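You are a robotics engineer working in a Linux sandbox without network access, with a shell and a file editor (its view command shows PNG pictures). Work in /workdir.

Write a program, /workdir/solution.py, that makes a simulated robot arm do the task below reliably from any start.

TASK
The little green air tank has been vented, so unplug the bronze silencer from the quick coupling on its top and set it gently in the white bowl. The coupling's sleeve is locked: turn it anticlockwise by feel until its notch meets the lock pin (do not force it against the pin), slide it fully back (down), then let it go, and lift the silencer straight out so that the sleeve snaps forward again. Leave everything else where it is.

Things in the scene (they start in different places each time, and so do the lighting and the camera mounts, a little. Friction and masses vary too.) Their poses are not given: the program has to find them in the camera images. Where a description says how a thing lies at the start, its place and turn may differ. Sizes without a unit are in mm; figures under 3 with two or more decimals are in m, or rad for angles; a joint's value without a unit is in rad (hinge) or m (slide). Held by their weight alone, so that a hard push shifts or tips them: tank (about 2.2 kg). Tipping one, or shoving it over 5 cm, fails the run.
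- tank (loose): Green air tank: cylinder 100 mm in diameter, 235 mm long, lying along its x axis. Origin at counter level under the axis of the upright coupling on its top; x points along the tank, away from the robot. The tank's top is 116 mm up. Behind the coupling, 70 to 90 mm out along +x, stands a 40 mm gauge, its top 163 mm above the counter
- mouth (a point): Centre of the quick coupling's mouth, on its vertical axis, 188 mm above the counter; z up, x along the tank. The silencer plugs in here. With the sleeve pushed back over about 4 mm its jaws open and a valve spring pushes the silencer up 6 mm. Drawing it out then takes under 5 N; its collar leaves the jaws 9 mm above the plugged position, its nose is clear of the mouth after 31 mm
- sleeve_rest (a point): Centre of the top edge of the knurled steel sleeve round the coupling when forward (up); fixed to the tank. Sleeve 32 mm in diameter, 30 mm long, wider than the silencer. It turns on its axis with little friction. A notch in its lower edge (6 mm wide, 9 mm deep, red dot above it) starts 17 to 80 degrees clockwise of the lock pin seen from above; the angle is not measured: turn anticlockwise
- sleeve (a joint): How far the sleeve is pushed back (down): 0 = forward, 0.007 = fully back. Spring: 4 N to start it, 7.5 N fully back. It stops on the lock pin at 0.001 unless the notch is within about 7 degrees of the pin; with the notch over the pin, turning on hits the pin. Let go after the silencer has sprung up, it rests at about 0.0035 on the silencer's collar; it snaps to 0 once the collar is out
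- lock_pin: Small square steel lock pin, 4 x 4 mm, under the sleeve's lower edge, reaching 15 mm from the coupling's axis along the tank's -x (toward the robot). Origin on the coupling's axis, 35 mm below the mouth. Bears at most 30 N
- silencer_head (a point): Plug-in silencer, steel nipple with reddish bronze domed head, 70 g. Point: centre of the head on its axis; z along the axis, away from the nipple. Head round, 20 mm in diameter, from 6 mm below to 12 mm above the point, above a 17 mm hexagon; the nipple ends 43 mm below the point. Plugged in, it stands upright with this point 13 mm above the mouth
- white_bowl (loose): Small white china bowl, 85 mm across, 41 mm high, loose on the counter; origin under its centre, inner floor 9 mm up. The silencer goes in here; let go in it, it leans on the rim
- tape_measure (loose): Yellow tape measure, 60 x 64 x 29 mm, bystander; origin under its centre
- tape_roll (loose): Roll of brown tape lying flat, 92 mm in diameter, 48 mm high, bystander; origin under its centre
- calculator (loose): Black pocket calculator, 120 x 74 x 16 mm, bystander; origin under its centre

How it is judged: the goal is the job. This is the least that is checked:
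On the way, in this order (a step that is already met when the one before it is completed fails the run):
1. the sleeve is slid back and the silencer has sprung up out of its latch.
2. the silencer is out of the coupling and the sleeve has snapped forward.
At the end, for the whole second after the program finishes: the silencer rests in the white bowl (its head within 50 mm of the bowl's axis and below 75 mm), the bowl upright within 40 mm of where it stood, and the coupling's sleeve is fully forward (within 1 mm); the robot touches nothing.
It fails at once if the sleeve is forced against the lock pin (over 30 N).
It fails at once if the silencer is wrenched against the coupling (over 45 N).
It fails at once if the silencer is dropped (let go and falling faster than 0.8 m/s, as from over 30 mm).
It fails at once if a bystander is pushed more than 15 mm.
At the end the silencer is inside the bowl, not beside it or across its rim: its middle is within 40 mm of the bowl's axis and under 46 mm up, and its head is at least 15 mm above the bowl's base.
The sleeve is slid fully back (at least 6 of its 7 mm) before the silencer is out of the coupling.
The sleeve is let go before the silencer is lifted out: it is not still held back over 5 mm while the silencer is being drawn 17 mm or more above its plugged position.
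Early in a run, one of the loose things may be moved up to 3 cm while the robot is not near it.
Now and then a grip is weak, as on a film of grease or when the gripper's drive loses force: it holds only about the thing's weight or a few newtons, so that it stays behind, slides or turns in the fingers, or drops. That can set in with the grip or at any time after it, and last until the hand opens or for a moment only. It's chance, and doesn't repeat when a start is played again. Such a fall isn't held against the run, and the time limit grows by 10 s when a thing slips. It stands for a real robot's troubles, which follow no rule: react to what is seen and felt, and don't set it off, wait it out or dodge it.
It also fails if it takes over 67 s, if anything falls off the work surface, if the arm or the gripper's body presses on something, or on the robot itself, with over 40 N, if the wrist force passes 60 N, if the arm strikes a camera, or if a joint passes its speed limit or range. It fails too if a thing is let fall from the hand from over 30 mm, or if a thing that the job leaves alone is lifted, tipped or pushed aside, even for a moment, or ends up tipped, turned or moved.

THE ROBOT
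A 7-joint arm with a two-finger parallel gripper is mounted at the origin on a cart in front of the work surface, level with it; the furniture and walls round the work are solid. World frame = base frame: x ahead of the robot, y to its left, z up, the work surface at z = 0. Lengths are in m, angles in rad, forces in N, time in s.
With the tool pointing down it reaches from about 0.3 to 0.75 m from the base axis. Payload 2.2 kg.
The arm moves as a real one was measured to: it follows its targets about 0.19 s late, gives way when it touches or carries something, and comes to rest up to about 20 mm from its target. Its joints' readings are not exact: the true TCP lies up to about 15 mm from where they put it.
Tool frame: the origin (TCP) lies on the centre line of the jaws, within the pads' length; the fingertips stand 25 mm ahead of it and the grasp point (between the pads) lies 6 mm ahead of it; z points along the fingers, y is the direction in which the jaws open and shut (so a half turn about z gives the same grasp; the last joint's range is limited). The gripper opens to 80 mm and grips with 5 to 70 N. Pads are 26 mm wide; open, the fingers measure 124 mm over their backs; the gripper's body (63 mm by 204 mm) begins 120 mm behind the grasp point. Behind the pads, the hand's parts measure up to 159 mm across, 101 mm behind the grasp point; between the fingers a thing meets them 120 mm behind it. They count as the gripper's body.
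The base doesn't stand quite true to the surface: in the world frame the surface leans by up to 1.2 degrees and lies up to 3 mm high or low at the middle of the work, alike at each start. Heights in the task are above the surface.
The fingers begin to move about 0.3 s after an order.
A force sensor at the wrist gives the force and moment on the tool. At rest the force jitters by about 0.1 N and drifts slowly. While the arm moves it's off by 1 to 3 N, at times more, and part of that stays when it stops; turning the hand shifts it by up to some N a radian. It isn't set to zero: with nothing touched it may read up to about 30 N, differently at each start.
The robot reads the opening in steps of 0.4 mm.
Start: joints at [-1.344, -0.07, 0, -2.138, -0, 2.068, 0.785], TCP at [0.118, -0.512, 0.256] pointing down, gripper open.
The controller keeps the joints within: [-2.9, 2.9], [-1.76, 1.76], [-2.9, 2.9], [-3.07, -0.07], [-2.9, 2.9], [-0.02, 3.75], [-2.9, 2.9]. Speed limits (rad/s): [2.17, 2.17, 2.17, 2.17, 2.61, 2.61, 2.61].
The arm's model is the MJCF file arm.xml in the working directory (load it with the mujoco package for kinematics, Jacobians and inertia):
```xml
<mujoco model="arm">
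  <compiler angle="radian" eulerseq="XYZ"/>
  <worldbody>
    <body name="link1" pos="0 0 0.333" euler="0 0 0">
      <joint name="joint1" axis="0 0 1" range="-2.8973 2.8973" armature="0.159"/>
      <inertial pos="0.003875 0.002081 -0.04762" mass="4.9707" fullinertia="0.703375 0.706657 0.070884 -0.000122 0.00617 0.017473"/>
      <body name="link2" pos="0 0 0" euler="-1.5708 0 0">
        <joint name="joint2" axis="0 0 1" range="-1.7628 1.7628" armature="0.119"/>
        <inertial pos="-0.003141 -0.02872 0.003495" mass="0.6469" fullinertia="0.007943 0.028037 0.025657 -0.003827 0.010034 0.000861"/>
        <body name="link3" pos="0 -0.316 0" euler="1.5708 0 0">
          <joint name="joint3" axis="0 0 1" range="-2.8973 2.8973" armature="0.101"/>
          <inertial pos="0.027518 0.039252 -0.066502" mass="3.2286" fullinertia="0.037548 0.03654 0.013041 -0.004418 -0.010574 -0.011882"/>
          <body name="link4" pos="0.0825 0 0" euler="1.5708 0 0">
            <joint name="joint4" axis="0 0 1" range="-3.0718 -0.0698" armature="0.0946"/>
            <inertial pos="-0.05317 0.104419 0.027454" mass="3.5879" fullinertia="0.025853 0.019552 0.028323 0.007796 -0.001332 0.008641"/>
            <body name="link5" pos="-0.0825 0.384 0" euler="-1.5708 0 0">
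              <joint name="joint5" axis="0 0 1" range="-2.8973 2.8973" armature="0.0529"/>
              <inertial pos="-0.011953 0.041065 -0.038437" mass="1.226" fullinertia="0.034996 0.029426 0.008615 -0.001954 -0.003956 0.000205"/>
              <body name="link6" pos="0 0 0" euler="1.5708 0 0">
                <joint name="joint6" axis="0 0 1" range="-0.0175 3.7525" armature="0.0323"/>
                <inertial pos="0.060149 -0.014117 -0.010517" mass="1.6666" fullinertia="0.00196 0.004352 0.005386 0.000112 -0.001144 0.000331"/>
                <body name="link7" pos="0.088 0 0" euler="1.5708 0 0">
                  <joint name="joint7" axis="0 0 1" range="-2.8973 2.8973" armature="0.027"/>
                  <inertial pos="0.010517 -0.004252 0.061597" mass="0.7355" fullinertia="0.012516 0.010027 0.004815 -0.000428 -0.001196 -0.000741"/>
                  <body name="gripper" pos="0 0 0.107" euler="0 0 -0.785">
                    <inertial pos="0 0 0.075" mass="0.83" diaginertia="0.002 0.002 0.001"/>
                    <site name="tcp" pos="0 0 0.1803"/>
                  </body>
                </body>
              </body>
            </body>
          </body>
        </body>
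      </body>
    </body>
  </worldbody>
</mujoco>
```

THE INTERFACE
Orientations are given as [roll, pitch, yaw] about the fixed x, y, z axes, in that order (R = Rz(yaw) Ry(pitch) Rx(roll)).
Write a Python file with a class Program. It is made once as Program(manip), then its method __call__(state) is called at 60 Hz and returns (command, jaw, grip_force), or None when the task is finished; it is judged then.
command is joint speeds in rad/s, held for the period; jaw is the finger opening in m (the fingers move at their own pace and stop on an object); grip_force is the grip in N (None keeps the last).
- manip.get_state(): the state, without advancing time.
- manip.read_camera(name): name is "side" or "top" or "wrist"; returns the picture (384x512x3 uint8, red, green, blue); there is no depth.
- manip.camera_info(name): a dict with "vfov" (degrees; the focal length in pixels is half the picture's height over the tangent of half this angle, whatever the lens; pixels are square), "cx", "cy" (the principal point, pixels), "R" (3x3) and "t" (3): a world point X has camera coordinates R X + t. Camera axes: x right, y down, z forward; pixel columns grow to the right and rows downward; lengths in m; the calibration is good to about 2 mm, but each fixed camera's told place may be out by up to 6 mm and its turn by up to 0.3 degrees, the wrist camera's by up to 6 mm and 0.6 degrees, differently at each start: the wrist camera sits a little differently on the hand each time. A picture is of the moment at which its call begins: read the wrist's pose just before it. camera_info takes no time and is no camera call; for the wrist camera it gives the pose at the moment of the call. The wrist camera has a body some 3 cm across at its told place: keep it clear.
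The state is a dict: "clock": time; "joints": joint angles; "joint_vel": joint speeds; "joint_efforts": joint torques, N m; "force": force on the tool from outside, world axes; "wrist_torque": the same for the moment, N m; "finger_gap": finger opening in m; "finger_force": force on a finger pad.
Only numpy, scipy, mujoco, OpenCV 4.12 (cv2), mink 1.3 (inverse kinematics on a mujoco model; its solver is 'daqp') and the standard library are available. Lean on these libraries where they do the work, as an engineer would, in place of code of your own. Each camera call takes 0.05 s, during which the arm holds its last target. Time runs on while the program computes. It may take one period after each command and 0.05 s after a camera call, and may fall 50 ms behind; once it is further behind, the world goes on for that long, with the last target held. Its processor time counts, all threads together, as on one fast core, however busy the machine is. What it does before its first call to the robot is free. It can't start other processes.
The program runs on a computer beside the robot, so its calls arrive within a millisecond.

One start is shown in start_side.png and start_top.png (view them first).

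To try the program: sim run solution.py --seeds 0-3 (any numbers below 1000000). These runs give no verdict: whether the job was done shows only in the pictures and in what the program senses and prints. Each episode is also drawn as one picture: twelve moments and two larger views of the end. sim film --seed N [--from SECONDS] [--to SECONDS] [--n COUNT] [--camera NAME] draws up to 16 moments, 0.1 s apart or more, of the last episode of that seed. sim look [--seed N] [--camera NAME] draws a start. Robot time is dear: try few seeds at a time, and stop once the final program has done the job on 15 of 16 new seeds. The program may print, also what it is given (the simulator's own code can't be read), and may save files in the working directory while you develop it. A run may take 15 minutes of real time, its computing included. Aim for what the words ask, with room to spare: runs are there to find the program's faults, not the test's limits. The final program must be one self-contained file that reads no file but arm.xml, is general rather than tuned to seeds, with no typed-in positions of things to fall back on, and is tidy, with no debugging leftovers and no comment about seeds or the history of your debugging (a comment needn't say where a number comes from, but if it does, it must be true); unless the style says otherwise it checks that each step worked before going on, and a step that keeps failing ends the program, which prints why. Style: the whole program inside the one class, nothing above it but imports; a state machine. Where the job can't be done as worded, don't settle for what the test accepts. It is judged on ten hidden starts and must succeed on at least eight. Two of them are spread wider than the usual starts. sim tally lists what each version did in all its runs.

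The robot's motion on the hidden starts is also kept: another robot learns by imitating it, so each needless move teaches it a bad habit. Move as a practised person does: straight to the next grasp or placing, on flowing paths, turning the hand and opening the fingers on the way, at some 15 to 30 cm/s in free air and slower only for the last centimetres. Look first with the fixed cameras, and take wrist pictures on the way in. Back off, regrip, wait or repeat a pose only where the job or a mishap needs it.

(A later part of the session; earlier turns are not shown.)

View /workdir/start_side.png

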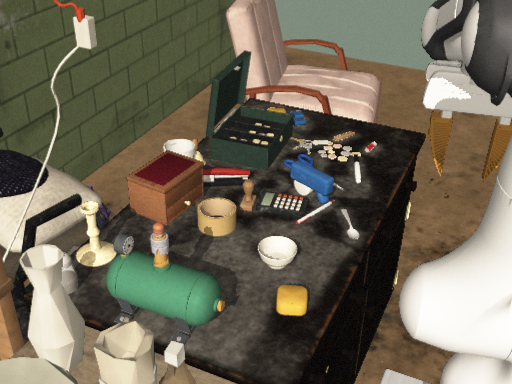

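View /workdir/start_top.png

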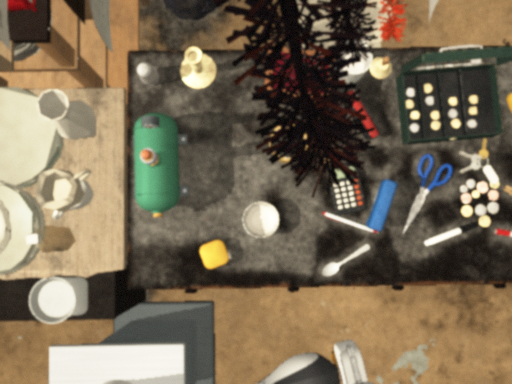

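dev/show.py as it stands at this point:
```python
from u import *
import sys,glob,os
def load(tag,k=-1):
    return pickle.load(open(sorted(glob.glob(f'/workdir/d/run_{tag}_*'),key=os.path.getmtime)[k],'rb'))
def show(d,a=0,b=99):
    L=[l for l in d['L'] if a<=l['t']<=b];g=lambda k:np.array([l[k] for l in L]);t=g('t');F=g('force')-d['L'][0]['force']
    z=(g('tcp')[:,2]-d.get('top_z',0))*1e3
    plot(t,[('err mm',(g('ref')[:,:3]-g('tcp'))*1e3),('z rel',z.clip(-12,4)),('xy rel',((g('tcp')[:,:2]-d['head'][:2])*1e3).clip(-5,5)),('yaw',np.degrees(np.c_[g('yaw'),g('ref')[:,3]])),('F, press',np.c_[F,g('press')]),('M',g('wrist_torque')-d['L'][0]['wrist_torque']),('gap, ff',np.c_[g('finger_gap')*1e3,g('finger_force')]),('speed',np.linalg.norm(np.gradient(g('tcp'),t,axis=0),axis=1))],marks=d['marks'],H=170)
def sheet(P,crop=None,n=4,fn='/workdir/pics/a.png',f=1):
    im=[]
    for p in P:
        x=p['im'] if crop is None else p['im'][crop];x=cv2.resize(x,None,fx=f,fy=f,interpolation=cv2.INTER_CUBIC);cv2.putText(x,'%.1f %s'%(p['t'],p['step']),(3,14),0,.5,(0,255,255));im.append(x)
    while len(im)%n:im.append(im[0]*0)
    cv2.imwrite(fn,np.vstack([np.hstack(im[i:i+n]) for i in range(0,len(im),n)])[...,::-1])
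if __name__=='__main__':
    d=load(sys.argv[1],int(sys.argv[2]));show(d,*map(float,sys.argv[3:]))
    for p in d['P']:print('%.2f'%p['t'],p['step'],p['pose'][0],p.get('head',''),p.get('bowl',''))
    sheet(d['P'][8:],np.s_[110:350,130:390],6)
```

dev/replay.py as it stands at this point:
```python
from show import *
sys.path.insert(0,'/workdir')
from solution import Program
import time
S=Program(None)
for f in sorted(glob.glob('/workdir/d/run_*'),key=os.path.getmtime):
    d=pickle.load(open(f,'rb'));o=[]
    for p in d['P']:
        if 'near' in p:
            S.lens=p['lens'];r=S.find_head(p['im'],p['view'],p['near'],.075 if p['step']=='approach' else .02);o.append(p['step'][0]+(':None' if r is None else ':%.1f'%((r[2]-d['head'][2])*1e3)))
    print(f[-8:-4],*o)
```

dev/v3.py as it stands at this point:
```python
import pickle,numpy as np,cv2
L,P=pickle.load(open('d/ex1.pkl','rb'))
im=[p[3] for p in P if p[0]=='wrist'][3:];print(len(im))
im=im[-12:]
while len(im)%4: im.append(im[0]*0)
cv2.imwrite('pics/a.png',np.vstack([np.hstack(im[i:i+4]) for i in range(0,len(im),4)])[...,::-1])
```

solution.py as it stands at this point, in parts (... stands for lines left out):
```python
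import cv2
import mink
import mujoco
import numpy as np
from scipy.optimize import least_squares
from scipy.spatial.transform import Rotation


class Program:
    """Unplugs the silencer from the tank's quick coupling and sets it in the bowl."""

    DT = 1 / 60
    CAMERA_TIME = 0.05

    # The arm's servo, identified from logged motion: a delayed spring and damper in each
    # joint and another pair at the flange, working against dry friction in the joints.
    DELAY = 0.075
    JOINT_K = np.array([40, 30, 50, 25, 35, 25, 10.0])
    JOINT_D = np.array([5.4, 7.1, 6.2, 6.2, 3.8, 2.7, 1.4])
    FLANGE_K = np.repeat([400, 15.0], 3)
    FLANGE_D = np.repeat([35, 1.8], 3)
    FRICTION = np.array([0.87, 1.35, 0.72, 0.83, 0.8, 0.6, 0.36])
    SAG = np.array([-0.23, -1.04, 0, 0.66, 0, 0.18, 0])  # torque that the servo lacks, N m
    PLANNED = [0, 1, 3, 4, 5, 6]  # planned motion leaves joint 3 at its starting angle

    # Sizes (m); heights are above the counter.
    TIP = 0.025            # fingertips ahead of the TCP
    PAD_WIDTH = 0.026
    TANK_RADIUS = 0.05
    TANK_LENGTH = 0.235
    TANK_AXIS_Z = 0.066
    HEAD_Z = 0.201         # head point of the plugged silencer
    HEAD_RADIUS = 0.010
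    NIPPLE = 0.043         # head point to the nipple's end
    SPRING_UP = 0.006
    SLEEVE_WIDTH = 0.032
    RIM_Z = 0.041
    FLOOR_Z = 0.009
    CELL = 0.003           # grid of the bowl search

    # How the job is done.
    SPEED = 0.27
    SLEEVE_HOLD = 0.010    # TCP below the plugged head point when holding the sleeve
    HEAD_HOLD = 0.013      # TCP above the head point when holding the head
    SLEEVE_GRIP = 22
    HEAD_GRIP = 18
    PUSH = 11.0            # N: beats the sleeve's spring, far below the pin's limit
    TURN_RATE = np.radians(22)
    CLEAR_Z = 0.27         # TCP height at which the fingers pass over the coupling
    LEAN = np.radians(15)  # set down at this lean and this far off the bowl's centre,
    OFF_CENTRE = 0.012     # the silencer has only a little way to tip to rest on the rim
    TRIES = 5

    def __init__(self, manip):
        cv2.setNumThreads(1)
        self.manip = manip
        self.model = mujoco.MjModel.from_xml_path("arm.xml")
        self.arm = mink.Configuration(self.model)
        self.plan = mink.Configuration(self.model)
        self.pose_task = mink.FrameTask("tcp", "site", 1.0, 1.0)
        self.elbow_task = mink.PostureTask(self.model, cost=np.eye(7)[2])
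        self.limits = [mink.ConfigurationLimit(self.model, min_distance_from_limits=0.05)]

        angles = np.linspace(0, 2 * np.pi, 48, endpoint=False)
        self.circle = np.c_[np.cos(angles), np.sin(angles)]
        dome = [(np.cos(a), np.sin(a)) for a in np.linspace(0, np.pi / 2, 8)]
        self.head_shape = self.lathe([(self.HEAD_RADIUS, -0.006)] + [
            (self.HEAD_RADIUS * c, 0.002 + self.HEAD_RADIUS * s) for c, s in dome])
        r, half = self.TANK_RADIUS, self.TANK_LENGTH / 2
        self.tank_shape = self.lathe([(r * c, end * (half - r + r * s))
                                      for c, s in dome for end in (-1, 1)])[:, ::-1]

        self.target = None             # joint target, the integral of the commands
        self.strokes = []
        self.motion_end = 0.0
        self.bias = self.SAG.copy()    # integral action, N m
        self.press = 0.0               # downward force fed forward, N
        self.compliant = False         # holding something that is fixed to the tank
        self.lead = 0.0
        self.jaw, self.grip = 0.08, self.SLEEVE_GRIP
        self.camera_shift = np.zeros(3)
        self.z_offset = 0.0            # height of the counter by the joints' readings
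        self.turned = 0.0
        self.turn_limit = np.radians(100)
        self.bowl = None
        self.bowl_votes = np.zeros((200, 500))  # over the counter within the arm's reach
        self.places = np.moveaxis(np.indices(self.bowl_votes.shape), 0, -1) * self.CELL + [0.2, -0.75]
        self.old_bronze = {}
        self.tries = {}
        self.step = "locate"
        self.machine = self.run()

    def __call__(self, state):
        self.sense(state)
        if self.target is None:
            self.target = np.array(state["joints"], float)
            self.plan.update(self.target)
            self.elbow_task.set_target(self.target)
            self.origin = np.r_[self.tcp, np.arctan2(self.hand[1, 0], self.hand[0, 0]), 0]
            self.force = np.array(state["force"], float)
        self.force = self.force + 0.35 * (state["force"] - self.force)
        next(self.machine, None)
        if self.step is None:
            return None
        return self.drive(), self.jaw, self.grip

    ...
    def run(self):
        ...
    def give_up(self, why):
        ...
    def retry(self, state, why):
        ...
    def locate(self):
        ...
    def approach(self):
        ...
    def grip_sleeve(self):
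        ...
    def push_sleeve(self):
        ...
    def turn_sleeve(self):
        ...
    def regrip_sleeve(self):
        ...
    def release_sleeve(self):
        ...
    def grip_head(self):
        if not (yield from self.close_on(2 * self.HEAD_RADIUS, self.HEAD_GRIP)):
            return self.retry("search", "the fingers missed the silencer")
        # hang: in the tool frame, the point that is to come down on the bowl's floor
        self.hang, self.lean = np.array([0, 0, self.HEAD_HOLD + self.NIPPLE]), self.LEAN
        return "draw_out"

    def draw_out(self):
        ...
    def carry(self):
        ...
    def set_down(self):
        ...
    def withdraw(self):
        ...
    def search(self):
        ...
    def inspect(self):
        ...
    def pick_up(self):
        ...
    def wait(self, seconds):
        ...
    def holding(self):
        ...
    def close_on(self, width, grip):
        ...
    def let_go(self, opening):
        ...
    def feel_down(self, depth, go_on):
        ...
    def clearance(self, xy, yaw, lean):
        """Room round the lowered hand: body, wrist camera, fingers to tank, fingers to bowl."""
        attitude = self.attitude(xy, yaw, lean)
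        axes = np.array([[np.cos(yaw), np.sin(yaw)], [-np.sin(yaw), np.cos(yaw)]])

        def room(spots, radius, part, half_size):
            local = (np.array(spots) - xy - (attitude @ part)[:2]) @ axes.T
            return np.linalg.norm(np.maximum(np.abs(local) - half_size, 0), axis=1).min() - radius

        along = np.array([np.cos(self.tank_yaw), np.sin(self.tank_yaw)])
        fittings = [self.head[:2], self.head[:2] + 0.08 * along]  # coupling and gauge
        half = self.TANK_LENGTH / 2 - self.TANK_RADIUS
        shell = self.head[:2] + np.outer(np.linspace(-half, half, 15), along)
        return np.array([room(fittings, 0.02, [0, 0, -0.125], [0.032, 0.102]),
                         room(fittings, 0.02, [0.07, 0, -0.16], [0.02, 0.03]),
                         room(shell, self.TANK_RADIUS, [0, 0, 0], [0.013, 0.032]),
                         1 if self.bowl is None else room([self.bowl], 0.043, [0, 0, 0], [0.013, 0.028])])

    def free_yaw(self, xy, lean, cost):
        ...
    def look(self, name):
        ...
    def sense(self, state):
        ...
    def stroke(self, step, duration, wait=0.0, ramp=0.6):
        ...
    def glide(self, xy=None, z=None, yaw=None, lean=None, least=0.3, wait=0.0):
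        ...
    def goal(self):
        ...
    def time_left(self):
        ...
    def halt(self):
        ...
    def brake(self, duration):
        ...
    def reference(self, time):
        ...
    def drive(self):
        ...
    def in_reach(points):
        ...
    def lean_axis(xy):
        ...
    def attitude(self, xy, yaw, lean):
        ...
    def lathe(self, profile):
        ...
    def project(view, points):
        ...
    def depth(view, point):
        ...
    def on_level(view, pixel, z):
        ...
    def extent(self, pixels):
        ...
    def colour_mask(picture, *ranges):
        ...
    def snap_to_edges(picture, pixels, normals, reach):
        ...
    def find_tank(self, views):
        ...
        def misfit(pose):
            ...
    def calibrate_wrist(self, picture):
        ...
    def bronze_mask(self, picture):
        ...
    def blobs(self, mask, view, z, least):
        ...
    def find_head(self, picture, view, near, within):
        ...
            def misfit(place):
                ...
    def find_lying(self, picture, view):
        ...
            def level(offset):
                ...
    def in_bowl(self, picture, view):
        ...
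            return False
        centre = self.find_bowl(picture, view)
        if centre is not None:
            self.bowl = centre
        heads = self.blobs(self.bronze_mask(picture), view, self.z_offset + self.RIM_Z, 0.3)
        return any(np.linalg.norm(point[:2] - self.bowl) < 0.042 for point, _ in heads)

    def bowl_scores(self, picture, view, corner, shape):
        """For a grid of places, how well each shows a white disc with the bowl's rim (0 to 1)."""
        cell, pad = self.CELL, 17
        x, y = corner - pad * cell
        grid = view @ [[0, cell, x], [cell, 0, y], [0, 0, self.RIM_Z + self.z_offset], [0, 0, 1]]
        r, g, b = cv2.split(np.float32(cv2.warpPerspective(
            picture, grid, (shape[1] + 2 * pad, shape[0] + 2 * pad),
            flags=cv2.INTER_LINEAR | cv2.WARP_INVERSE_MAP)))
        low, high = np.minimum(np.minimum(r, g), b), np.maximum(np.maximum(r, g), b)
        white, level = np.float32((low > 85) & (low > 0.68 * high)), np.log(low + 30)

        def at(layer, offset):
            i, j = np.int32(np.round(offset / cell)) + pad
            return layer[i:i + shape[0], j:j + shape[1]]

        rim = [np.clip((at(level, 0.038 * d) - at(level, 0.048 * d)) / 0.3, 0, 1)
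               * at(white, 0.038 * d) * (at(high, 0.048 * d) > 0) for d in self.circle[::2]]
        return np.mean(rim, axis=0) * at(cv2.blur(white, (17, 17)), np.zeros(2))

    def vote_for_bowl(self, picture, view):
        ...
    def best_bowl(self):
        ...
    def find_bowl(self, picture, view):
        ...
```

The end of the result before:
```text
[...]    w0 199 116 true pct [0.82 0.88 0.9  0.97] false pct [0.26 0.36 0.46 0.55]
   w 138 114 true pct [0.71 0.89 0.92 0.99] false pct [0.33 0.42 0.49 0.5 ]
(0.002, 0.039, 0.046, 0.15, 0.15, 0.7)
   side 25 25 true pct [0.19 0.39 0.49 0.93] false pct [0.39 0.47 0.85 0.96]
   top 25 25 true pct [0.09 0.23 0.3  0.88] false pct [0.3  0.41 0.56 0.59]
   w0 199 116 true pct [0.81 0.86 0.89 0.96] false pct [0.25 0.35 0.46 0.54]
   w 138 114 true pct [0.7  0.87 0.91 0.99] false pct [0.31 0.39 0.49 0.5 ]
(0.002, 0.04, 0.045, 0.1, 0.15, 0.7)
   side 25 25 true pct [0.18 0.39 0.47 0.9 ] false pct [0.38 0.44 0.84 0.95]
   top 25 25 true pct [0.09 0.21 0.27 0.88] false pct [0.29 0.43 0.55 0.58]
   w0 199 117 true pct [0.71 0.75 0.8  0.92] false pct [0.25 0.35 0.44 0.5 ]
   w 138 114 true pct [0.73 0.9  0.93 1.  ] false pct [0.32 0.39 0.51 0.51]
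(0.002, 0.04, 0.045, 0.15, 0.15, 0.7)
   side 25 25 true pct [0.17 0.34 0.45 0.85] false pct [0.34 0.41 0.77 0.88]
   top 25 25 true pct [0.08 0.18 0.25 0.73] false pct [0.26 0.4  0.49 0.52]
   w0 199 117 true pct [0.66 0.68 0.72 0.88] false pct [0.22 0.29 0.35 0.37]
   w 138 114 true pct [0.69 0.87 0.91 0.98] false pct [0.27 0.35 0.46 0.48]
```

```bash
cd /workdir; cat > dev/ed8.py <<'E'
s=open('solution.py').read()
def rep(a,b,n=1):
    global s
    assert s.count(a)==n,(a,s.count(a))
    s=s.replace(a,b)
s=s[:s.index("    def bowl_scores(")]+'''    def bowl_scores(self, picture, view, corner, shape, cell):
        """For a grid of places, how well each shows a white disc with a sharp rim (0 to 1).

        What the fingers hide or the picture leaves out counts neither for nor against, as long
        as most of the rim shows.
        """
        pad = int(0.05 / cell)
        x, y = corner - pad * cell
        grid = view @ [[0, cell, x], [cell, 0, y], [0, 0, self.RIM_Z + self.z_offset], [0, 0, 1]]
        flat = cv2.warpPerspective(picture, grid, (shape[1] + 2 * pad, shape[0] + 2 * pad),
                                   flags=cv2.INTER_LINEAR | cv2.WARP_INVERSE_MAP)
        r, g, b = cv2.split(np.float32(flat))
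        low, high = np.minimum(np.minimum(r, g), b), np.maximum(np.maximum(r, g), b)
        fingers = cv2.inRange(cv2.cvtColor(flat, cv2.COLOR_RGB2HSV), (5, 135, 30), (26, 255, 255))
        shown = cv2.erode(np.float32((high > 0) & (fingers == 0)), np.ones((3, 3)))
        white, level = shown * (low > 70) * (low > 0.68 * high), 5 * np.log(low + 30)

        def at(layer, offset):
            i, j = np.int32(np.round(offset / cell)) + pad
            return layer[i:i + shape[0], j:j + shape[1]]

        rim = seen = 0
        directions = self.circle[::2]
        for inside, outside in zip((self.RIM_RADIUS - 0.003) * directions,
                                   (self.RIM_RADIUS + 0.003) * directions):
            both = at(shown, inside) * at(shown, outside)
            step = np.clip(at(level, inside) - at(level, outside) - 0.5, 0, 1)
            rim, seen = rim + both * at(white, inside) * step, seen + both
        filled = cv2.blur(white, (pad | 1,) * 2) / (cv2.blur(shown, (pad | 1,) * 2) + 1e-3)
        return rim / np.maximum(seen, 0.7 * len(directions)) * at(filled, np.zeros(2))

    def vote_for_bowl(self, picture, view):
        """Add a picture's evidence, spread out because the cameras disagree a little."""
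        scores = self.bowl_scores(picture, view, self.places[0, 0], self.bowl_votes.shape, self.CELL)
        self.bowl_votes += cv2.blur(cv2.dilate(np.maximum(scores - 0.45, 0), np.ones((7, 7))), (5, 5))

    def best_bowl(self):
        votes = np.where(self.in_reach(self.places), self.bowl_votes, 0)
        return self.places.reshape(-1, 2)[votes.argmax()] if votes.max() > 0.1 else None

    def find_bowl(self, picture, view):
        """The bowl's centre in a wrist picture, near where it is expected."""
        cell, corner = 0.002, self.bowl - 0.07
        scores = self.bowl_scores(picture, view, corner, (71, 71), cell)
        if scores.max() < 0.7:
            return None
        return corner + cell * np.argwhere(scores > 0.92 * scores.max()).mean(axis=0)
'''
rep("    RIM_Z = 0.041\n","    RIM_RADIUS = 0.0425\n    RIM_Z = 0.041\n")
rep('''        return np.array([room(fittings, 0.02, [0, 0, -0.125], [0.032, 0.102]),''','''        rim = 1.0
        if self.bowl is not None and np.linalg.norm(self.bowl - xy) > self.RIM_RADIUS:
            rim = room([self.bowl], self.RIM_RADIUS, [0, 0, 0], [0.013, 0.028])
        return np.array([room(fittings, 0.02, [0, 0, -0.125], [0.032, 0.102]),''')
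rep('''[0.013, 0.032]),
                         1 if self.bowl is None else room([self.bowl], 0.043, [0, 0, 0], [0.013, 0.028])])''','''[0.013, 0.032]), rim])''')
open('solution.py','w').write(s)
E
python dev/ed8.py; cat > dev/bowl2.py <<'E'
from show import *
sys.path.insert(0,'/workdir')
from solution import Program
import time
for f in sorted(glob.glob('/workdir/d/run_*'),key=os.path.getmtime):
    d=pickle.load(open(f,'rb'));S=Program(None);t0=time.time();n=0
    for p in d['P']:
        if p['zo']==0 and (p['name']!='wrist' or p['step']=='approach'):
            S.vote_for_bowl(p['im'],p['view']);n+=1
            if p.get('head') is not None:break
    dt=(time.time()-t0)/n;b=S.best_bowl();v=S.bowl_votes*S.in_reach(S.places);o=v*(np.linalg.norm(S.places-b,axis=2)>.06);S.z_offset=d['z_offset'];r=[]
    for p in d['P']:
        if 'bowl' in p:
            S.bowl=b;x=S.find_bowl(p['im'],p['view']);r.append('-' if x is None else '%.0f'%(np.linalg.norm(x-d['bowl'])*1e3))
    print(f[-14:-4],'%.0fms'%(dt*1e3),((b-d['bowl'])*1e3).round(),'%.2f %.2f'%(v.max(),o.max()),*r)
E
python dev/bowl2.py; sim film --seed 13 --from 11.9 --to 13.0 --n 12 --camera wrist; cp $(ls -t pics/part* | head -1) pics/e.png;sim film --seed 14 --from 12.7 --to 13.8 --n 12 --camera wrist; cp $(ls -t pics/part* | head -1) pics/a.png; python -c "
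import cv2,numpy as np
o=[]
for f in 'ea':
    x=cv2.imread(f'pics/{f}.png');o.append(np.hstack([cv2.resize(x[(k//4)*225+85:(k//4)*225+185,(k%4)*300+100:(k%4)*300+180],None,fx=3,fy=3,interpolation=2) for k in range(8)]))
cv2.imwrite('pics/a.png',np.uint8(255*(np.vstack(o)/255)**.7))"
```

View /workdir/pics/a.png

```text
_215400075 17ms [-2.  5.] 3.47 0.25 9 7 3 1 1 1 1
_215634364 16ms [-4.  2.] 3.75 0.23 11 10 6 4 0 1 1 1
_215634919 19ms [-2.  8.] 3.81 0.21 12 10 7 4 1 1 2 1
_215636888 18ms [ 0. 10.] 1.29 0.18 7 6 3 1 1 3 1
_215644962 18ms [-4.  6.] 3.04 0.42 2 1 1 3 3 2 2
_215764062 18ms [-1.  6.] 2.73 0.24 8 4 1 3
_215798616 18ms [-2.  4.] 2.53 0.29 - - 14 7 8 - 4 1 8
_215969446 19ms [0. 7.] 3.22 0.35 - 14 11 5 1 1
_215988374 19ms [-4.  4.] 2.90 0.33 5 3 2 1 2
_216140201 20ms [-3.  1.] 2.18 0.17 4 1 1
_216183961 20ms [-2. -1.] 3.95 0.32 5 3 1 1
_216226928 19ms [1. 9.] 2.51 0.25 8 7 2 1 1
_216277934 20ms [-6.  0.] 3.63 0.20 2 2 2 2
_216444554 17ms [-5.  7.] 3.74 0.30 10 7 4 1
_216454849 12ms [-4. 10.] 2.60 0.40 6 2 3 2
_216461252 12ms [-0.  6.] 2.01 0.25 6 3 1 0
_216560502 13ms [-4.  5.] 3.36 0.15 8 4 1 1
_216563335 13ms [-4.  8.] 3.30 0.15 11 9 5 3 1
_216691310 13ms [-5.  8.] 3.91 0.22 7 5 2 4 5 3 - 4 2 2 4 4 4 3 3 5 5 5 5 5 5 5 6 6 6 6 6 4 1
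picture: /workdir/pics/part_2_13.png
picture: /workdir/pics/part_3_14.png
```

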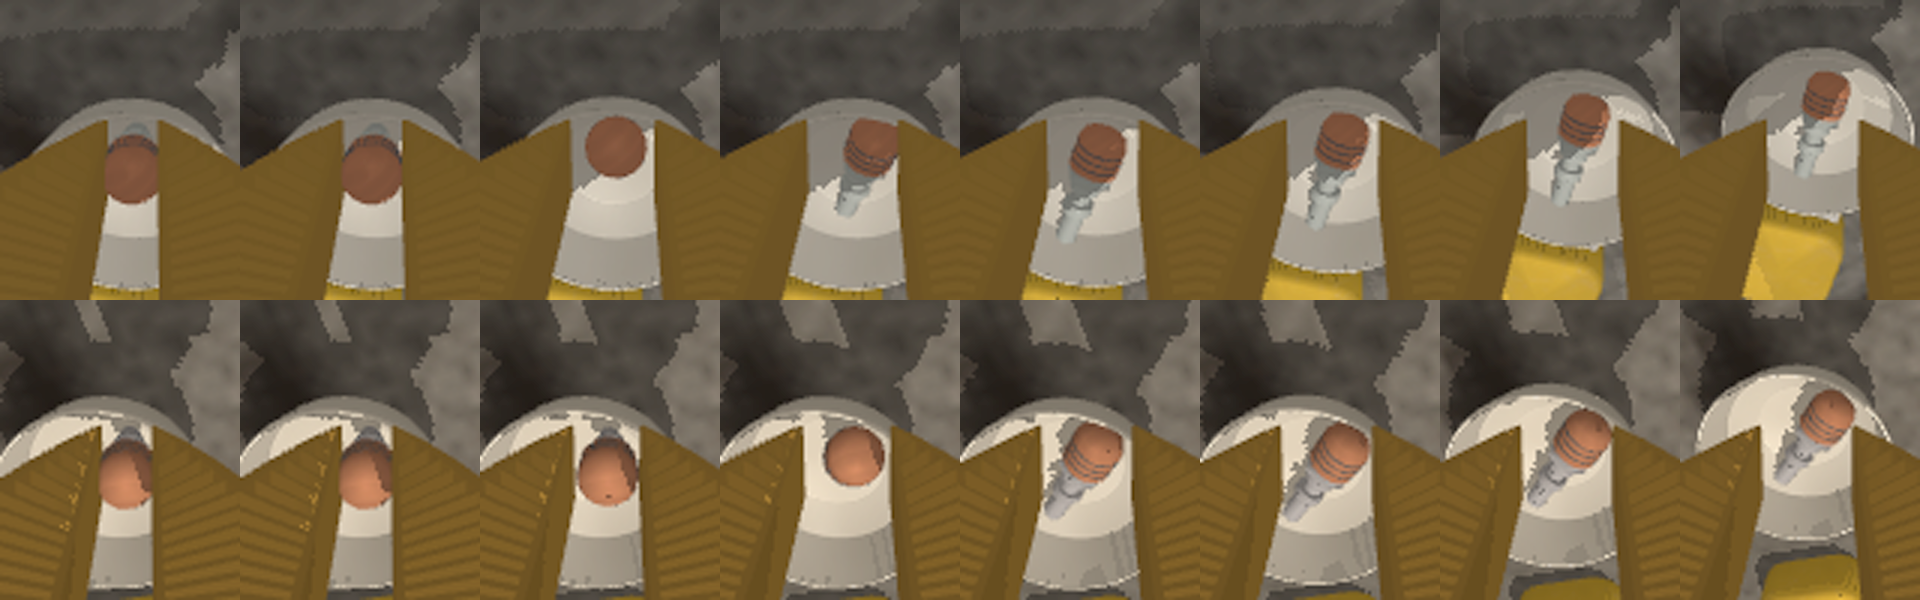

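```bash
cd /workdir; cat > dev/ed9.py <<'E'
s=open('solution.py').read()
def rep(a,b,n=1):
    global s
    assert s.count(a)==n,(a,s.count(a))
    s=s.replace(a,b)
rep('''    """Unplugs the silencer from the tank's quick coupling and sets it in the bowl."""
''','''    """Unplugs the silencer from the tank's quick coupling and sets it in the bowl.

    States of the job:
        locate > approach > grip_sleeve > push_sleeve > turn_sleeve > push_sleeve
        > release_sleeve > grip_head > draw_out > carry > set_down > withdraw
    States after a mishap:
        regrip_sleeve > grip_sleeve     the sleeve slipped, or the silencer is still latched
        search > grip_head              the silencer stayed in the coupling
        search > inspect > pick_up      the silencer fell; goes on with carry

    All places are in the frame that the joint readings give. The wrist camera measures in that
    same frame, so the readings' errors cancel.
    """
''')
rep('''    OFF_CENTRE = 0.012     # the silencer has only a little way to tip to rest on the rim
''','''    OFF_CENTRE = 0.012     # the silencer tips only a little way, on to the bowl's wall
''')
a=s.index("        self.target = None ");b=s.index("    def __call__")
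s=s[:a]+'''        # What is sensed.
        self.state = self.now = self.tcp = self.hand = None
        self.force = self.zero = None  # smoothed force, and its value just before the last grip
        self.lens = None               # intrinsics of the last picture

        # What is commanded.
        self.target = None             # joint target, the integral of the commands
        self.origin = None             # reference pose, to which the strokes add
        self.strokes = []
        self.motion_end = 0.0
        self.lead = 0.0                # time by which the target runs ahead round a camera call
        self.bias = self.SAG.copy()    # integral action, N m
        self.press = 0.0               # downward force fed forward, N
        self.compliant = False         # in contact: give way instead of correcting errors
        self.jaw, self.grip = 0.08, self.SLEEVE_GRIP

        # What is known of the scene and the job.
        self.camera_shift = np.zeros(3)
        self.z_offset = 0.0            # height of the counter by the joints' readings
        self.head = self.tank_yaw = self.bowl = None
        self.bowl_votes = np.zeros((200, 500))  # a grid over all that is within reach
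        self.places = np.indices((200, 500)).transpose(1, 2, 0) * self.CELL + [0.2, -0.75]
        self.old_bronze = {}           # what looked bronze to each fixed camera at the start
        self.top_z = self.unlocked_z = self.touch_z = None
        self.turned, self.turn_limit = 0.0, np.radians(100)
        self.hang = None               # the held silencer's lowest point, in the tool frame
        self.lean = 0.0                # the lean at which it is to be set down
        self.clues, self.fallen = [], None

        self.tries = {}
        self.step = "locate"
        self.machine = self.run()

'''+s[b:]
rep("        # hang: in the tool frame, the point that is to come down on the bowl's floor\n","")
open('solution.py','w').write(s)
E
python dev/ed9.py; awk 'length>100{print FILENAME": "FNR": "length}' solution.py; sed -n 25,520p solution.py
```

```text
solution.py: 255: 102
solution.py: 290: 102
solution.py: 464: 102
solution.py: 601: 103
solution.py: 731: 101
solution.py: 742: 103
solution.py: 761: 102
solution.py: 763: 106
solution.py: 768: 101
solution.py: 771: 101
solution.py: 788: 101
solution.py: 795: 102
solution.py: 805: 103
solution.py: 853: 101
solution.py: 854: 102
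    CAMERA_TIME = 0.05

    # The arm's servo, identified from logged motion: a delayed spring and damper in each
    # joint and another pair at the flange, working against dry friction in the joints.
    DELAY = 0.075
    JOINT_K = np.array([40, 30, 50, 25, 35, 25, 10.0])
    JOINT_D = np.array([5.4, 7.1, 6.2, 6.2, 3.8, 2.7, 1.4])
    FLANGE_K = np.repeat([400, 15.0], 3)
    FLANGE_D = np.repeat([35, 1.8], 3)
    FRICTION = np.array([0.87, 1.35, 0.72, 0.83, 0.8, 0.6, 0.36])
    SAG = np.array([-0.23, -1.04, 0, 0.66, 0, 0.18, 0])  # torque that the servo lacks, N m
    PLANNED = [0, 1, 3, 4, 5, 6]  # planned motion leaves joint 3 at its starting angle

    # Sizes (m); heights are above the counter.
    TIP = 0.025            # fingertips ahead of the TCP
    PAD_WIDTH = 0.026
    TANK_RADIUS = 0.05
    TANK_LENGTH = 0.235
    TANK_AXIS_Z = 0.066
    HEAD_Z = 0.201         # head point of the plugged silencer
    HEAD_RADIUS = 0.010
    NIPPLE = 0.043         # head point to the nipple's end
    SPRING_UP = 0.006
    SLEEVE_WIDTH = 0.032
    RIM_RADIUS = 0.0425
    RIM_Z = 0.041
    FLOOR_Z = 0.009
    CELL = 0.003           # grid of the bowl search

    # How the job is done.
    SPEED = 0.27
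    SLEEVE_HOLD = 0.010    # TCP below the plugged head point when holding the sleeve
    HEAD_HOLD = 0.013      # TCP above the head point when holding the head
    SLEEVE_GRIP = 22
    HEAD_GRIP = 18
    PUSH = 11.0            # N: beats the sleeve's spring, far below the pin's limit
    TURN_RATE = np.radians(22)
    CLEAR_Z = 0.27         # TCP height at which the fingers pass over the coupling
    LEAN = np.radians(15)  # set down at this lean and this far off the bowl's centre,
    OFF_CENTRE = 0.012     # the silencer tips only a little way, on to the bowl's wall
    TRIES = 5

    def __init__(self, manip):
        cv2.setNumThreads(1)
        self.manip = manip
        self.model = mujoco.MjModel.from_xml_path("arm.xml")
        self.arm = mink.Configuration(self.model)
        self.plan = mink.Configuration(self.model)
        self.pose_task = mink.FrameTask("tcp", "site", 1.0, 1.0)
        self.elbow_task = mink.PostureTask(self.model, cost=np.eye(7)[2])
        self.limits = [mink.ConfigurationLimit(self.model, min_distance_from_limits=0.05)]

        angles = np.linspace(0, 2 * np.pi, 48, endpoint=False)
        self.circle = np.c_[np.cos(angles), np.sin(angles)]
        dome = [(np.cos(a), np.sin(a)) for a in np.linspace(0, np.pi / 2, 8)]
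        self.head_shape = self.lathe([(self.HEAD_RADIUS, -0.006)] + [
            (self.HEAD_RADIUS * c, 0.002 + self.HEAD_RADIUS * s) for c, s in dome])
        r, half = self.TANK_RADIUS, self.TANK_LENGTH / 2
        self.tank_shape = self.lathe([(r * c, end * (half - r + r * s))
                                      for c, s in dome for end in (-1, 1)])[:, ::-1]

        # What is sensed.
        self.state = self.now = self.tcp = self.hand = None
        self.force = self.zero = None  # smoothed force, and its value just before the last grip
        self.lens = None               # intrinsics of the last picture

        # What is commanded.
        self.target = None             # joint target, the integral of the commands
        self.origin = None             # reference pose, to which the strokes add
        self.strokes = []
        self.motion_end = 0.0
        self.lead = 0.0                # time by which the target runs ahead round a camera call
        self.bias = self.SAG.copy()    # integral action, N m
        self.press = 0.0               # downward force fed forward, N
        self.compliant = False         # in contact: give way instead of correcting errors
        self.jaw, self.grip = 0.08, self.SLEEVE_GRIP

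        # What is known of the scene and the job.
        self.camera_shift = np.zeros(3)
        self.z_offset = 0.0            # height of the counter by the joints' readings
        self.head = self.tank_yaw = self.bowl = None
        self.bowl_votes = np.zeros((200, 500))  # a grid over all that is within reach
        self.places = np.indices((200, 500)).transpose(1, 2, 0) * self.CELL + [0.2, -0.75]
        self.old_bronze = {}           # what looked bronze to each fixed camera at the start
        self.top_z = self.unlocked_z = self.touch_z = None
        self.turned, self.turn_limit = 0.0, np.radians(100)
        self.hang = None               # the held silencer's lowest point, in the tool frame
        self.lean = 0.0                # the lean at which it is to be set down
        self.clues, self.fallen = [], None

        self.tries = {}
        self.step = "locate"
        self.machine = self.run()

    def __call__(self, state):
        self.sense(state)
        if self.target is None:
            self.target = np.array(state["joints"], float)
            self.plan.update(self.target)
            self.elbow_task.set_target(self.target)
            self.origin = np.r_[self.tcp, np.arctan2(self.hand[1, 0], self.hand[0, 0]), 0]
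            self.force = np.array(state["force"], float)
        self.force = self.force + 0.35 * (state["force"] - self.force)
        next(self.machine, None)
        if self.step is None:
            return None
        return self.drive(), self.jaw, self.grip

    # ------------------------------------------------------------------ state machine

    def run(self):
        """Each state is a generator that yields once per period and returns the next state."""
        while self.step is not None:
            self.step = yield from getattr(self, self.step)()

    def give_up(self, why):
        print(f"Stopped in '{self.step}' at {self.now:.1f} s: {why}")

    def retry(self, state, why):
        """Go to a recovery state, unless that has been needed too often already."""
        self.tries[state] = self.tries.get(state, 0) + 1
        if self.tries[state] > self.TRIES:
            return self.give_up(f"{why}, and trying again has not helped")
        print(f"{self.now:.1f} s: {why}; going to '{state}'")
        return state

    def locate(self):
        """Find tank and bowl with the fixed cameras; calibrate the wrist camera on the fingers."""
        views = []
        for name in ("side", "top"):
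            picture, view = yield from self.look(name)
            views.append((picture, view))
            self.vote_for_bowl(picture, view)
            self.old_bronze[name] = cv2.dilate(self.bronze_mask(picture), np.ones((5, 5)))
        tank = self.find_tank(views)
        if tank is None:
            return self.retry("locate", "the tank was not seen")
        picture, _ = yield from self.look("wrist")
        if not self.calibrate_wrist(picture):
            return self.retry("locate", "the fingertips were not seen")
        self.head = np.r_[tank[:2], self.HEAD_Z]
        self.tank_yaw = tank[2]
        return "approach"

    def approach(self):
        """Sweep over to the coupling and down round its sleeve, steered by wrist pictures."""
        self.jaw = 0.058
        self.glide(xy=self.head[:2], yaw=np.arctan2(self.head[1], self.head[0]) - np.pi / 4)
        self.glide(z=self.head[2] + 0.102, least=1.3)
        self.glide(z=self.head[2] + 0.07, least=1.1, wait=self.time_left() - 0.75)
        weight = 0.0
        while self.time_left() > -0.3 and not (weight and self.tcp[2] < self.goal()[2] + 0.035):
            yield from self.wait(0.16)
            distance = np.linalg.norm(self.tcp[:2] - self.head[:2])
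            if distance > 0.42:
                continue
            picture, view = yield from self.look("wrist")
            seen = self.find_head(picture, view, self.head, 0.075) if distance < 0.12 else None
            if not weight:
                self.vote_for_bowl(picture, view)
            if seen is None:
                continue
            first, nearness = not weight, (0.2 / self.depth(view, seen)) ** 8
            weight += nearness
            self.head += (seen - self.head) * nearness / weight
            self.glide(xy=self.head[:2], least=0.45)
            self.glide(z=self.head[2] - self.SLEEVE_HOLD, least=1.2 if first else 0.45,
                       wait=self.time_left() - 0.75 if first else 0)
        if not weight:
            return self.retry("locate", "the wrist camera does not see the silencer on the tank")
        self.z_offset = self.head[2] - self.HEAD_Z
        return "grip_sleeve"

    def grip_sleeve(self):
        if not (yield from self.close_on(self.SLEEVE_WIDTH, self.SLEEVE_GRIP)):
            yield from self.let_go(0.058)
            self.glide(z=self.head[2] + 0.09)
            yield from self.wait(self.time_left())
            return self.retry("approach", "the fingers missed the sleeve")
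        self.top_z = self.tcp[2]
        # The hand sinks 2 mm on the pin; 4.5 mm if the sleeve starts on the silencer's collar.
        self.unlocked_z = self.top_z - 0.0032
        return "push_sleeve"

    def push_sleeve(self):
        """Push the sleeve down to a stop; how far it went tells the lock pin from the end."""
        heights = []
        while True:
            yield
            heights.append(self.tcp[2])
            lack = self.PUSH - (self.force[2] - self.zero[2])
            self.press = np.clip(self.press + 4.0 * lack * self.DT, 0, 20)
            if self.top_z - self.tcp[2] > 0.012 or len(heights) > 150:
                self.press = 0.0
                return self.retry("regrip_sleeve", "the fingers slide on the sleeve")
            if len(heights) > 10 and lack < 1.2 and np.ptp(heights[-8:]) < 0.0003:
                return "release_sleeve" if self.tcp[2] < self.unlocked_z else "turn_sleeve"

    def turn_sleeve(self):
        """Turn anticlockwise under the push, and stop as the notch lets the sleeve sink."""
        self.unlocked_z = self.tcp[2] - 0.003
        sweep = self.turn_limit - self.turned
        self.stroke([0, 0, 0, sweep, 0], abs(sweep) / self.TURN_RATE + 0.25, ramp=0.25)
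        start, felt, found, blocked = self.goal()[3] - sweep, [], False, False
        while self.time_left() > 0 and not found and not blocked:
            yield
            felt.append([self.tcp[2], self.force[2], self.state["wrist_torque"][2]])
            sink, relief, twist = np.median(felt[-24:][:12], axis=0) - felt[-1]
            found, blocked = sink > 0.0012 or relief > 3.0, abs(twist) > 0.2
        self.brake(0.05)
        self.turned += self.goal()[3] - start
        if found:
            return "push_sleeve"
        if blocked:
            return self.retry("regrip_sleeve", "the sleeve resists turning")
        self.turn_limit = np.radians(90) - self.turn_limit
        return self.retry("turn_sleeve", "no notch was felt in the whole sweep")

    def regrip_sleeve(self):
        yield from self.let_go(0.05)
        self.glide(xy=self.head[:2], z=self.head[2] - self.SLEEVE_HOLD, least=0.7)
        return "grip_sleeve"

    def release_sleeve(self):
        """Let the sleeve go and move up to the head; if the stroke felt odd, see that it rose."""
        self.head[:2] = self.tcp[:2]
        full_stroke = 0.007 < self.top_z - self.tcp[2] < 0.009  # 7 mm, and the pads' give
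        yield from self.let_go(0.044)
        self.halt()
        self.glide(xy=self.head[:2], z=self.head[2] + self.SPRING_UP + self.HEAD_HOLD, least=0.75)
        if not full_stroke and self.tries.get("regrip_sleeve", 0) < 3:  # after that, the pull decides
            seen = self.find_head(*(yield from self.look("wrist")), self.head, 0.02)
            if seen is not None and seen[2] - self.head[2] < 0.002:
                self.brake(0.2)
                return self.retry("regrip_sleeve", "the silencer has not sprung up")
        return "grip_head"

    def grip_head(self):
        if not (yield from self.close_on(2 * self.HEAD_RADIUS, self.HEAD_GRIP)):
            return self.retry("search", "the fingers missed the silencer")
        self.hang, self.lean = np.array([0, 0, self.HEAD_HOLD + self.NIPPLE]), self.LEAN
        return "draw_out"

    def draw_out(self):
        """Lift straight up until the nose is well clear of the coupling's mouth."""
        clear = self.tcp[2] + 0.036
        self.glide(z=clear + 0.026, least=1.2)
        while self.tcp[2] < clear:
            yield
            if self.zero[2] - self.force[2] > 9 or self.time_left() < -0.5:
                self.halt()
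                return self.retry("regrip_sleeve", "the silencer is still latched")
            if not self.holding():
                return self.retry("search", "the silencer stayed behind")
        self.compliant = False
        return "carry"

    def carry(self):
        """Swing over to the bowl, and start down once the wrist camera has seen it."""
        if self.bowl is None:
            self.bowl = self.best_bowl()
        if self.bowl is None:
            return self.give_up("the bowl was not seen")
        for lean in (self.lean, 0.0):  # upright if the tank leaves no room to lean
            aside = self.OFF_CENTRE * self.bowl / np.linalg.norm(self.bowl) * (lean > 0)
            place = self.bowl + aside - (self.attitude(self.bowl, 0, lean) @ [0, 0, self.hang[2]])[:2]
            yaw = self.free_yaw(place, lean, lambda yaws: np.abs(yaws - self.goal()[3]))
            if self.clearance(place, yaw, lean)[:2].min() > 0.015:
                break
        offset = self.attitude(self.bowl, yaw, lean) @ self.hang - [*aside, 0]
        self.touch_z = self.z_offset + self.FLOOR_Z - offset[2]
        self.glide(xy=self.bowl - offset[:2], yaw=yaw)
        sighted = False
        while self.time_left() > (1.0 if sighted else -0.5):
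            pause = self.now + (0.35 if sighted else 0.15)
            while self.now < pause:
                yield
                if not self.holding():
                    return self.retry("search", "the silencer slipped out of the fingers")
            seen = self.find_bowl(*(yield from self.look("wrist")))
            if seen is not None:
                self.bowl = seen
                self.glide(xy=self.bowl - offset[:2], least=0.5)
                self.glide(z=self.touch_z + 0.015, lean=lean, wait=self.time_left() - 0.9)
                sighted = True
        if sighted:
            return "set_down"
        self.bowl_votes[np.linalg.norm(self.places - self.bowl, axis=2) < 0.05] = -np.inf
        self.bowl = None
        for name in ("wrist", "side", "top"):
            self.vote_for_bowl(*(yield from self.look(name)))
        return self.retry("carry", "the bowl is not where it was expected")

    def set_down(self):
        """Feel for the bowl's floor and let go.

        The creep ends well below where the silencer meets the floor, so if nothing is felt, it
        has slid up in a weak grip and is standing there all the same.
        """
        yield from self.feel_down(0.042, self.holding)
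        if not self.holding():
            return self.retry("search", "the silencer slipped out of the fingers")
        if self.tcp[2] > self.touch_z + 0.022:
            self.compliant = False
            self.glide(z=self.z_offset + self.CLEAR_Z, lean=0)
            yield from self.wait(self.time_left())
            return self.retry("carry", "something was touched above the bowl's floor")
        yield from self.let_go(0.031)
        return "withdraw"

    def withdraw(self):
        """Rise clear and see that the silencer is in the bowl."""
        self.glide(z=self.z_offset + 0.16, least=1.0)
        yield from self.wait(0.3)
        self.jaw = 0.07
        yield from self.wait(self.time_left())
        if self.in_bowl(*(yield from self.look("wrist"))):
            return None
        return self.retry("search", "the silencer is not seen in the bowl")

    def search(self):
        """After a slip: see whether the silencer is in the coupling or where it has fallen."""
        self.brake(0.25)
        self.compliant, self.jaw = False, 0.07
        self.glide(z=max(self.goal()[2], self.z_offset + 0.16), lean=0)
        yield from self.wait(max(0.8, self.time_left()))
        picture, view = yield from self.look("wrist")
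        seen = self.find_head(picture, view, self.head + [0, 0, 0.01], 0.015)
        if seen is not None:
            self.jaw = 0.044
            self.glide(z=max(self.goal()[2], self.z_offset + self.CLEAR_Z))
            self.glide(xy=self.head[:2], wait=self.time_left() - 0.3)
            self.glide(z=max(seen[2], self.head[2] + 0.004) + self.HEAD_HOLD, least=0.8,
                       wait=self.time_left() - 0.3)
            return "grip_head"
        yield from self.wait(0.7)  # let it stop rolling
        clues = []
        for name in ("wrist", "side", "top"):
            picture, view = yield from self.look(name)
            if name == "wrist":
                if self.in_bowl(picture, view):
                    return None
                clues += 2 * [point for point, _ in self.find_lying(picture, view)]
            else:
                fresh = self.bronze_mask(picture) & ~self.old_bronze[name]
                clues += [point for point, _ in self.blobs(fresh, view, self.z_offset + 0.012, 0.3)]
        self.clues = sorted(
            (c[:2] for c in clues if self.in_reach(c)),
            key=lambda c: np.linalg.norm(c - self.tcp[:2])
            - 0.15 * sum(np.linalg.norm(c - other[:2]) < 0.035 for other in clues))
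        self.clues = self.clues[:4] + [self.tcp[:2], self.head[:2]]
        if self.bowl is not None:
            self.clues.append(self.bowl)
        return "inspect"

    def inspect(self):
        """Take the wrist camera to the likeliest place left."""
        if not self.clues:
            return self.give_up("the fallen silencer was not found")
        place = self.clues[0]
        self.clues = [c for c in self.clues if np.linalg.norm(c - place) > 0.04]
        self.glide(z=self.z_offset + self.CLEAR_Z)
        self.glide(xy=place, wait=self.time_left() - 0.4)
        yield from self.wait(self.time_left())
        picture, view = yield from self.look("wrist")
        if self.in_bowl(picture, view):
            return None
        seen = self.find_head(picture, view, self.head + [0, 0, 0.01], 0.015)
        if seen is not None:
            return self.retry("search", "the silencer is back in the coupling")
        lying = [found for found in self.find_lying(picture, view)
                 if np.linalg.norm(found[0][:2] - place) < 0.15]
        if not lying:
            return "inspect"
        self.fallen = lying[0]
        return "pick_up"

    def pick_up(self):
        """Grip the lying silencer across its head and lift it."""
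        point, heading = self.fallen
        yaw = self.free_yaw(point[:2], 0, lambda yaws: np.abs(np.sin(yaws - heading)))
        if self.clearance(point[:2], yaw, 0)[:3].min() < 0:
            return self.give_up("the silencer lies too close to the tank to be gripped")
        self.jaw = 0.04
        self.glide(xy=point[:2], yaw=yaw)
        self.glide(z=self.z_offset + self.TIP + 0.02, least=1.6, wait=self.time_left() - 0.3)
        while self.time_left() > 0.7:
            yield from self.wait(0.2)
            for seen, direction in self.find_lying(*(yield from self.look("wrist"))):
                if np.linalg.norm(seen - point) < 0.025:
                    point, heading = seen, direction
                    self.glide(xy=point[:2], least=0.5)
        yield from self.feel_down(0.034, lambda: True)
        self.compliant = False
        self.glide(z=self.tcp[2] + 0.002)
        if not (yield from self.close_on(2 * self.HEAD_RADIUS, self.HEAD_GRIP)):
            return self.retry("search", "the fingers missed the fallen silencer")
        self.compliant = False
        # The silencer's middle lies to one side of the fingers and meets the bowl's wall first.
        self.hang = np.array([0.012 * np.sign(np.cos(heading - yaw)), 0, self.TIP + 0.012])
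        self.lean = 0.0
        self.glide(z=self.z_offset + self.CLEAR_Z)
        yield from self.wait(self.time_left() - 0.5)
        return "carry"

    # ------------------------------------------------------------------ actions

    def wait(self, seconds):
        end = self.now + seconds
        while self.now < end:
            yield

    def holding(self):
        return self.state["finger_gap"] > 0.009

    def close_on(self, width, grip):
        """Shut the fingers as the hand arrives. True if they stop on something this wide."""
        free, gaps, ordered = self.force[2], [], None
        while ordered is None or self.now < ordered + 2.5:
            yield
            gap = self.state["finger_gap"]
            if ordered is None and self.time_left() < 0.35:
                self.jaw, self.grip, ordered = 0.0, grip, self.now
            if gap > width + 0.004 or ordered is None:
                self.zero = self.force.copy()
                if self.force[2] - free > 9:
                    self.halt()
                    return False
                continue
            self.compliant = True
            gaps.append(gap)
            if len(gaps) > 8 and np.ptp(gaps[-5:]) < 0.0005:
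                return width - 0.008 < gap  # the pads give by about 3 mm
        return False

    def let_go(self, opening):
        """Ease off any push while the fingers open."""
        start, press, gap = self.now, self.press, self.state["finger_gap"]
        self.jaw = opening
        while self.now < start + 1.5 and self.state["finger_gap"] < min(gap + 0.007, opening - 0.002):
            self.press = press * max(0, 1 - (self.now - start) / 0.28)
            yield
        self.press, self.compliant = 0.0, False

    def feel_down(self, depth, go_on):
        """Let the descent run out into a creep, and stop when something is touched."""
        self.stroke([0, 0, -depth, 0, 0], depth / 0.02 + 0.3, self.time_left() - 0.5, ramp=0.3)
        forces, heights, touched = [self.force[2]], [np.inf] * 2, False
        while self.time_left() > 0 and go_on() and not touched:
            yield
            forces.append(self.force[2])
            heights.append(self.tcp[2])
            rise = forces[-1] - np.median(forces[-36:][:18])
            stalled = heights[-3] - heights[-1] < -self.reference(self.now)[1, 2] * self.DT
            touched = rise > 10 or (rise > 2 and stalled)  # stalled: under half the planned speed
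        self.halt()
        self.compliant = True

    def clearance(self, xy, yaw, lean):
        """Room round the lowered hand: body, wrist camera, fingers to tank, fingers to bowl."""
        attitude = self.attitude(xy, yaw, lean)
        axes = np.array([[np.cos(yaw), np.sin(yaw)], [-np.sin(yaw), np.cos(yaw)]])

        def room(spots, radius, part, half_size):
            local = (np.array(spots) - xy - (attitude @ part)[:2]) @ axes.T
            return np.linalg.norm(np.maximum(np.abs(local) - half_size, 0), axis=1).min() - radius

        along = np.array([np.cos(self.tank_yaw), np.sin(self.tank_yaw)])
        fittings = [self.head[:2], self.head[:2] + 0.08 * along]  # coupling and gauge
        half = self.TANK_LENGTH / 2 - self.TANK_RADIUS
        shell = self.head[:2] + np.outer(np.linspace(-half, half, 15), along)
        rim = 1.0
        if self.bowl is not None and np.linalg.norm(self.bowl - xy) > self.RIM_RADIUS:
            rim = room([self.bowl], self.RIM_RADIUS, [0, 0, 0], [0.013, 0.028])
        return np.array([room(fittings, 0.02, [0, 0, -0.125], [0.032, 0.102]),
                         room(fittings, 0.02, [0.07, 0, -0.16], [0.02, 0.03]),
                         room(shell, self.TANK_RADIUS, [0, 0, 0], [0.013, 0.032]), rim])

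    def free_yaw(self, xy, lean, cost):
        """The cheapest yaw at which the hand can go down at xy with room to spare."""
        yaws = np.r_[self.goal()[3], np.arctan2(xy[1], xy[0]) + np.linspace(-1.8, 1.8, 25)]
        tight = np.maximum([0.03, 0.02, 0.01, 0.003]
                           - np.array([self.clearance(xy, yaw, lean) for yaw in yaws]), 0)
        return yaws[np.argmin(cost(yaws) + 0.03 * np.abs(yaws - yaws[0]) + 60 * tight.sum(axis=1))]

    def look(self, name):
        """Take a picture and return it with its projection matrix.

        The arm's target stands still during the call, so it is eased ahead before it and
        catches up after it.
        """
        for share in (1 / 6, 1 / 3, 1 / 2):
            self.lead = share * self.CAMERA_TIME
            yield
        self.lead = -self.CAMERA_TIME / 3
        info = self.manip.camera_info(name)
```

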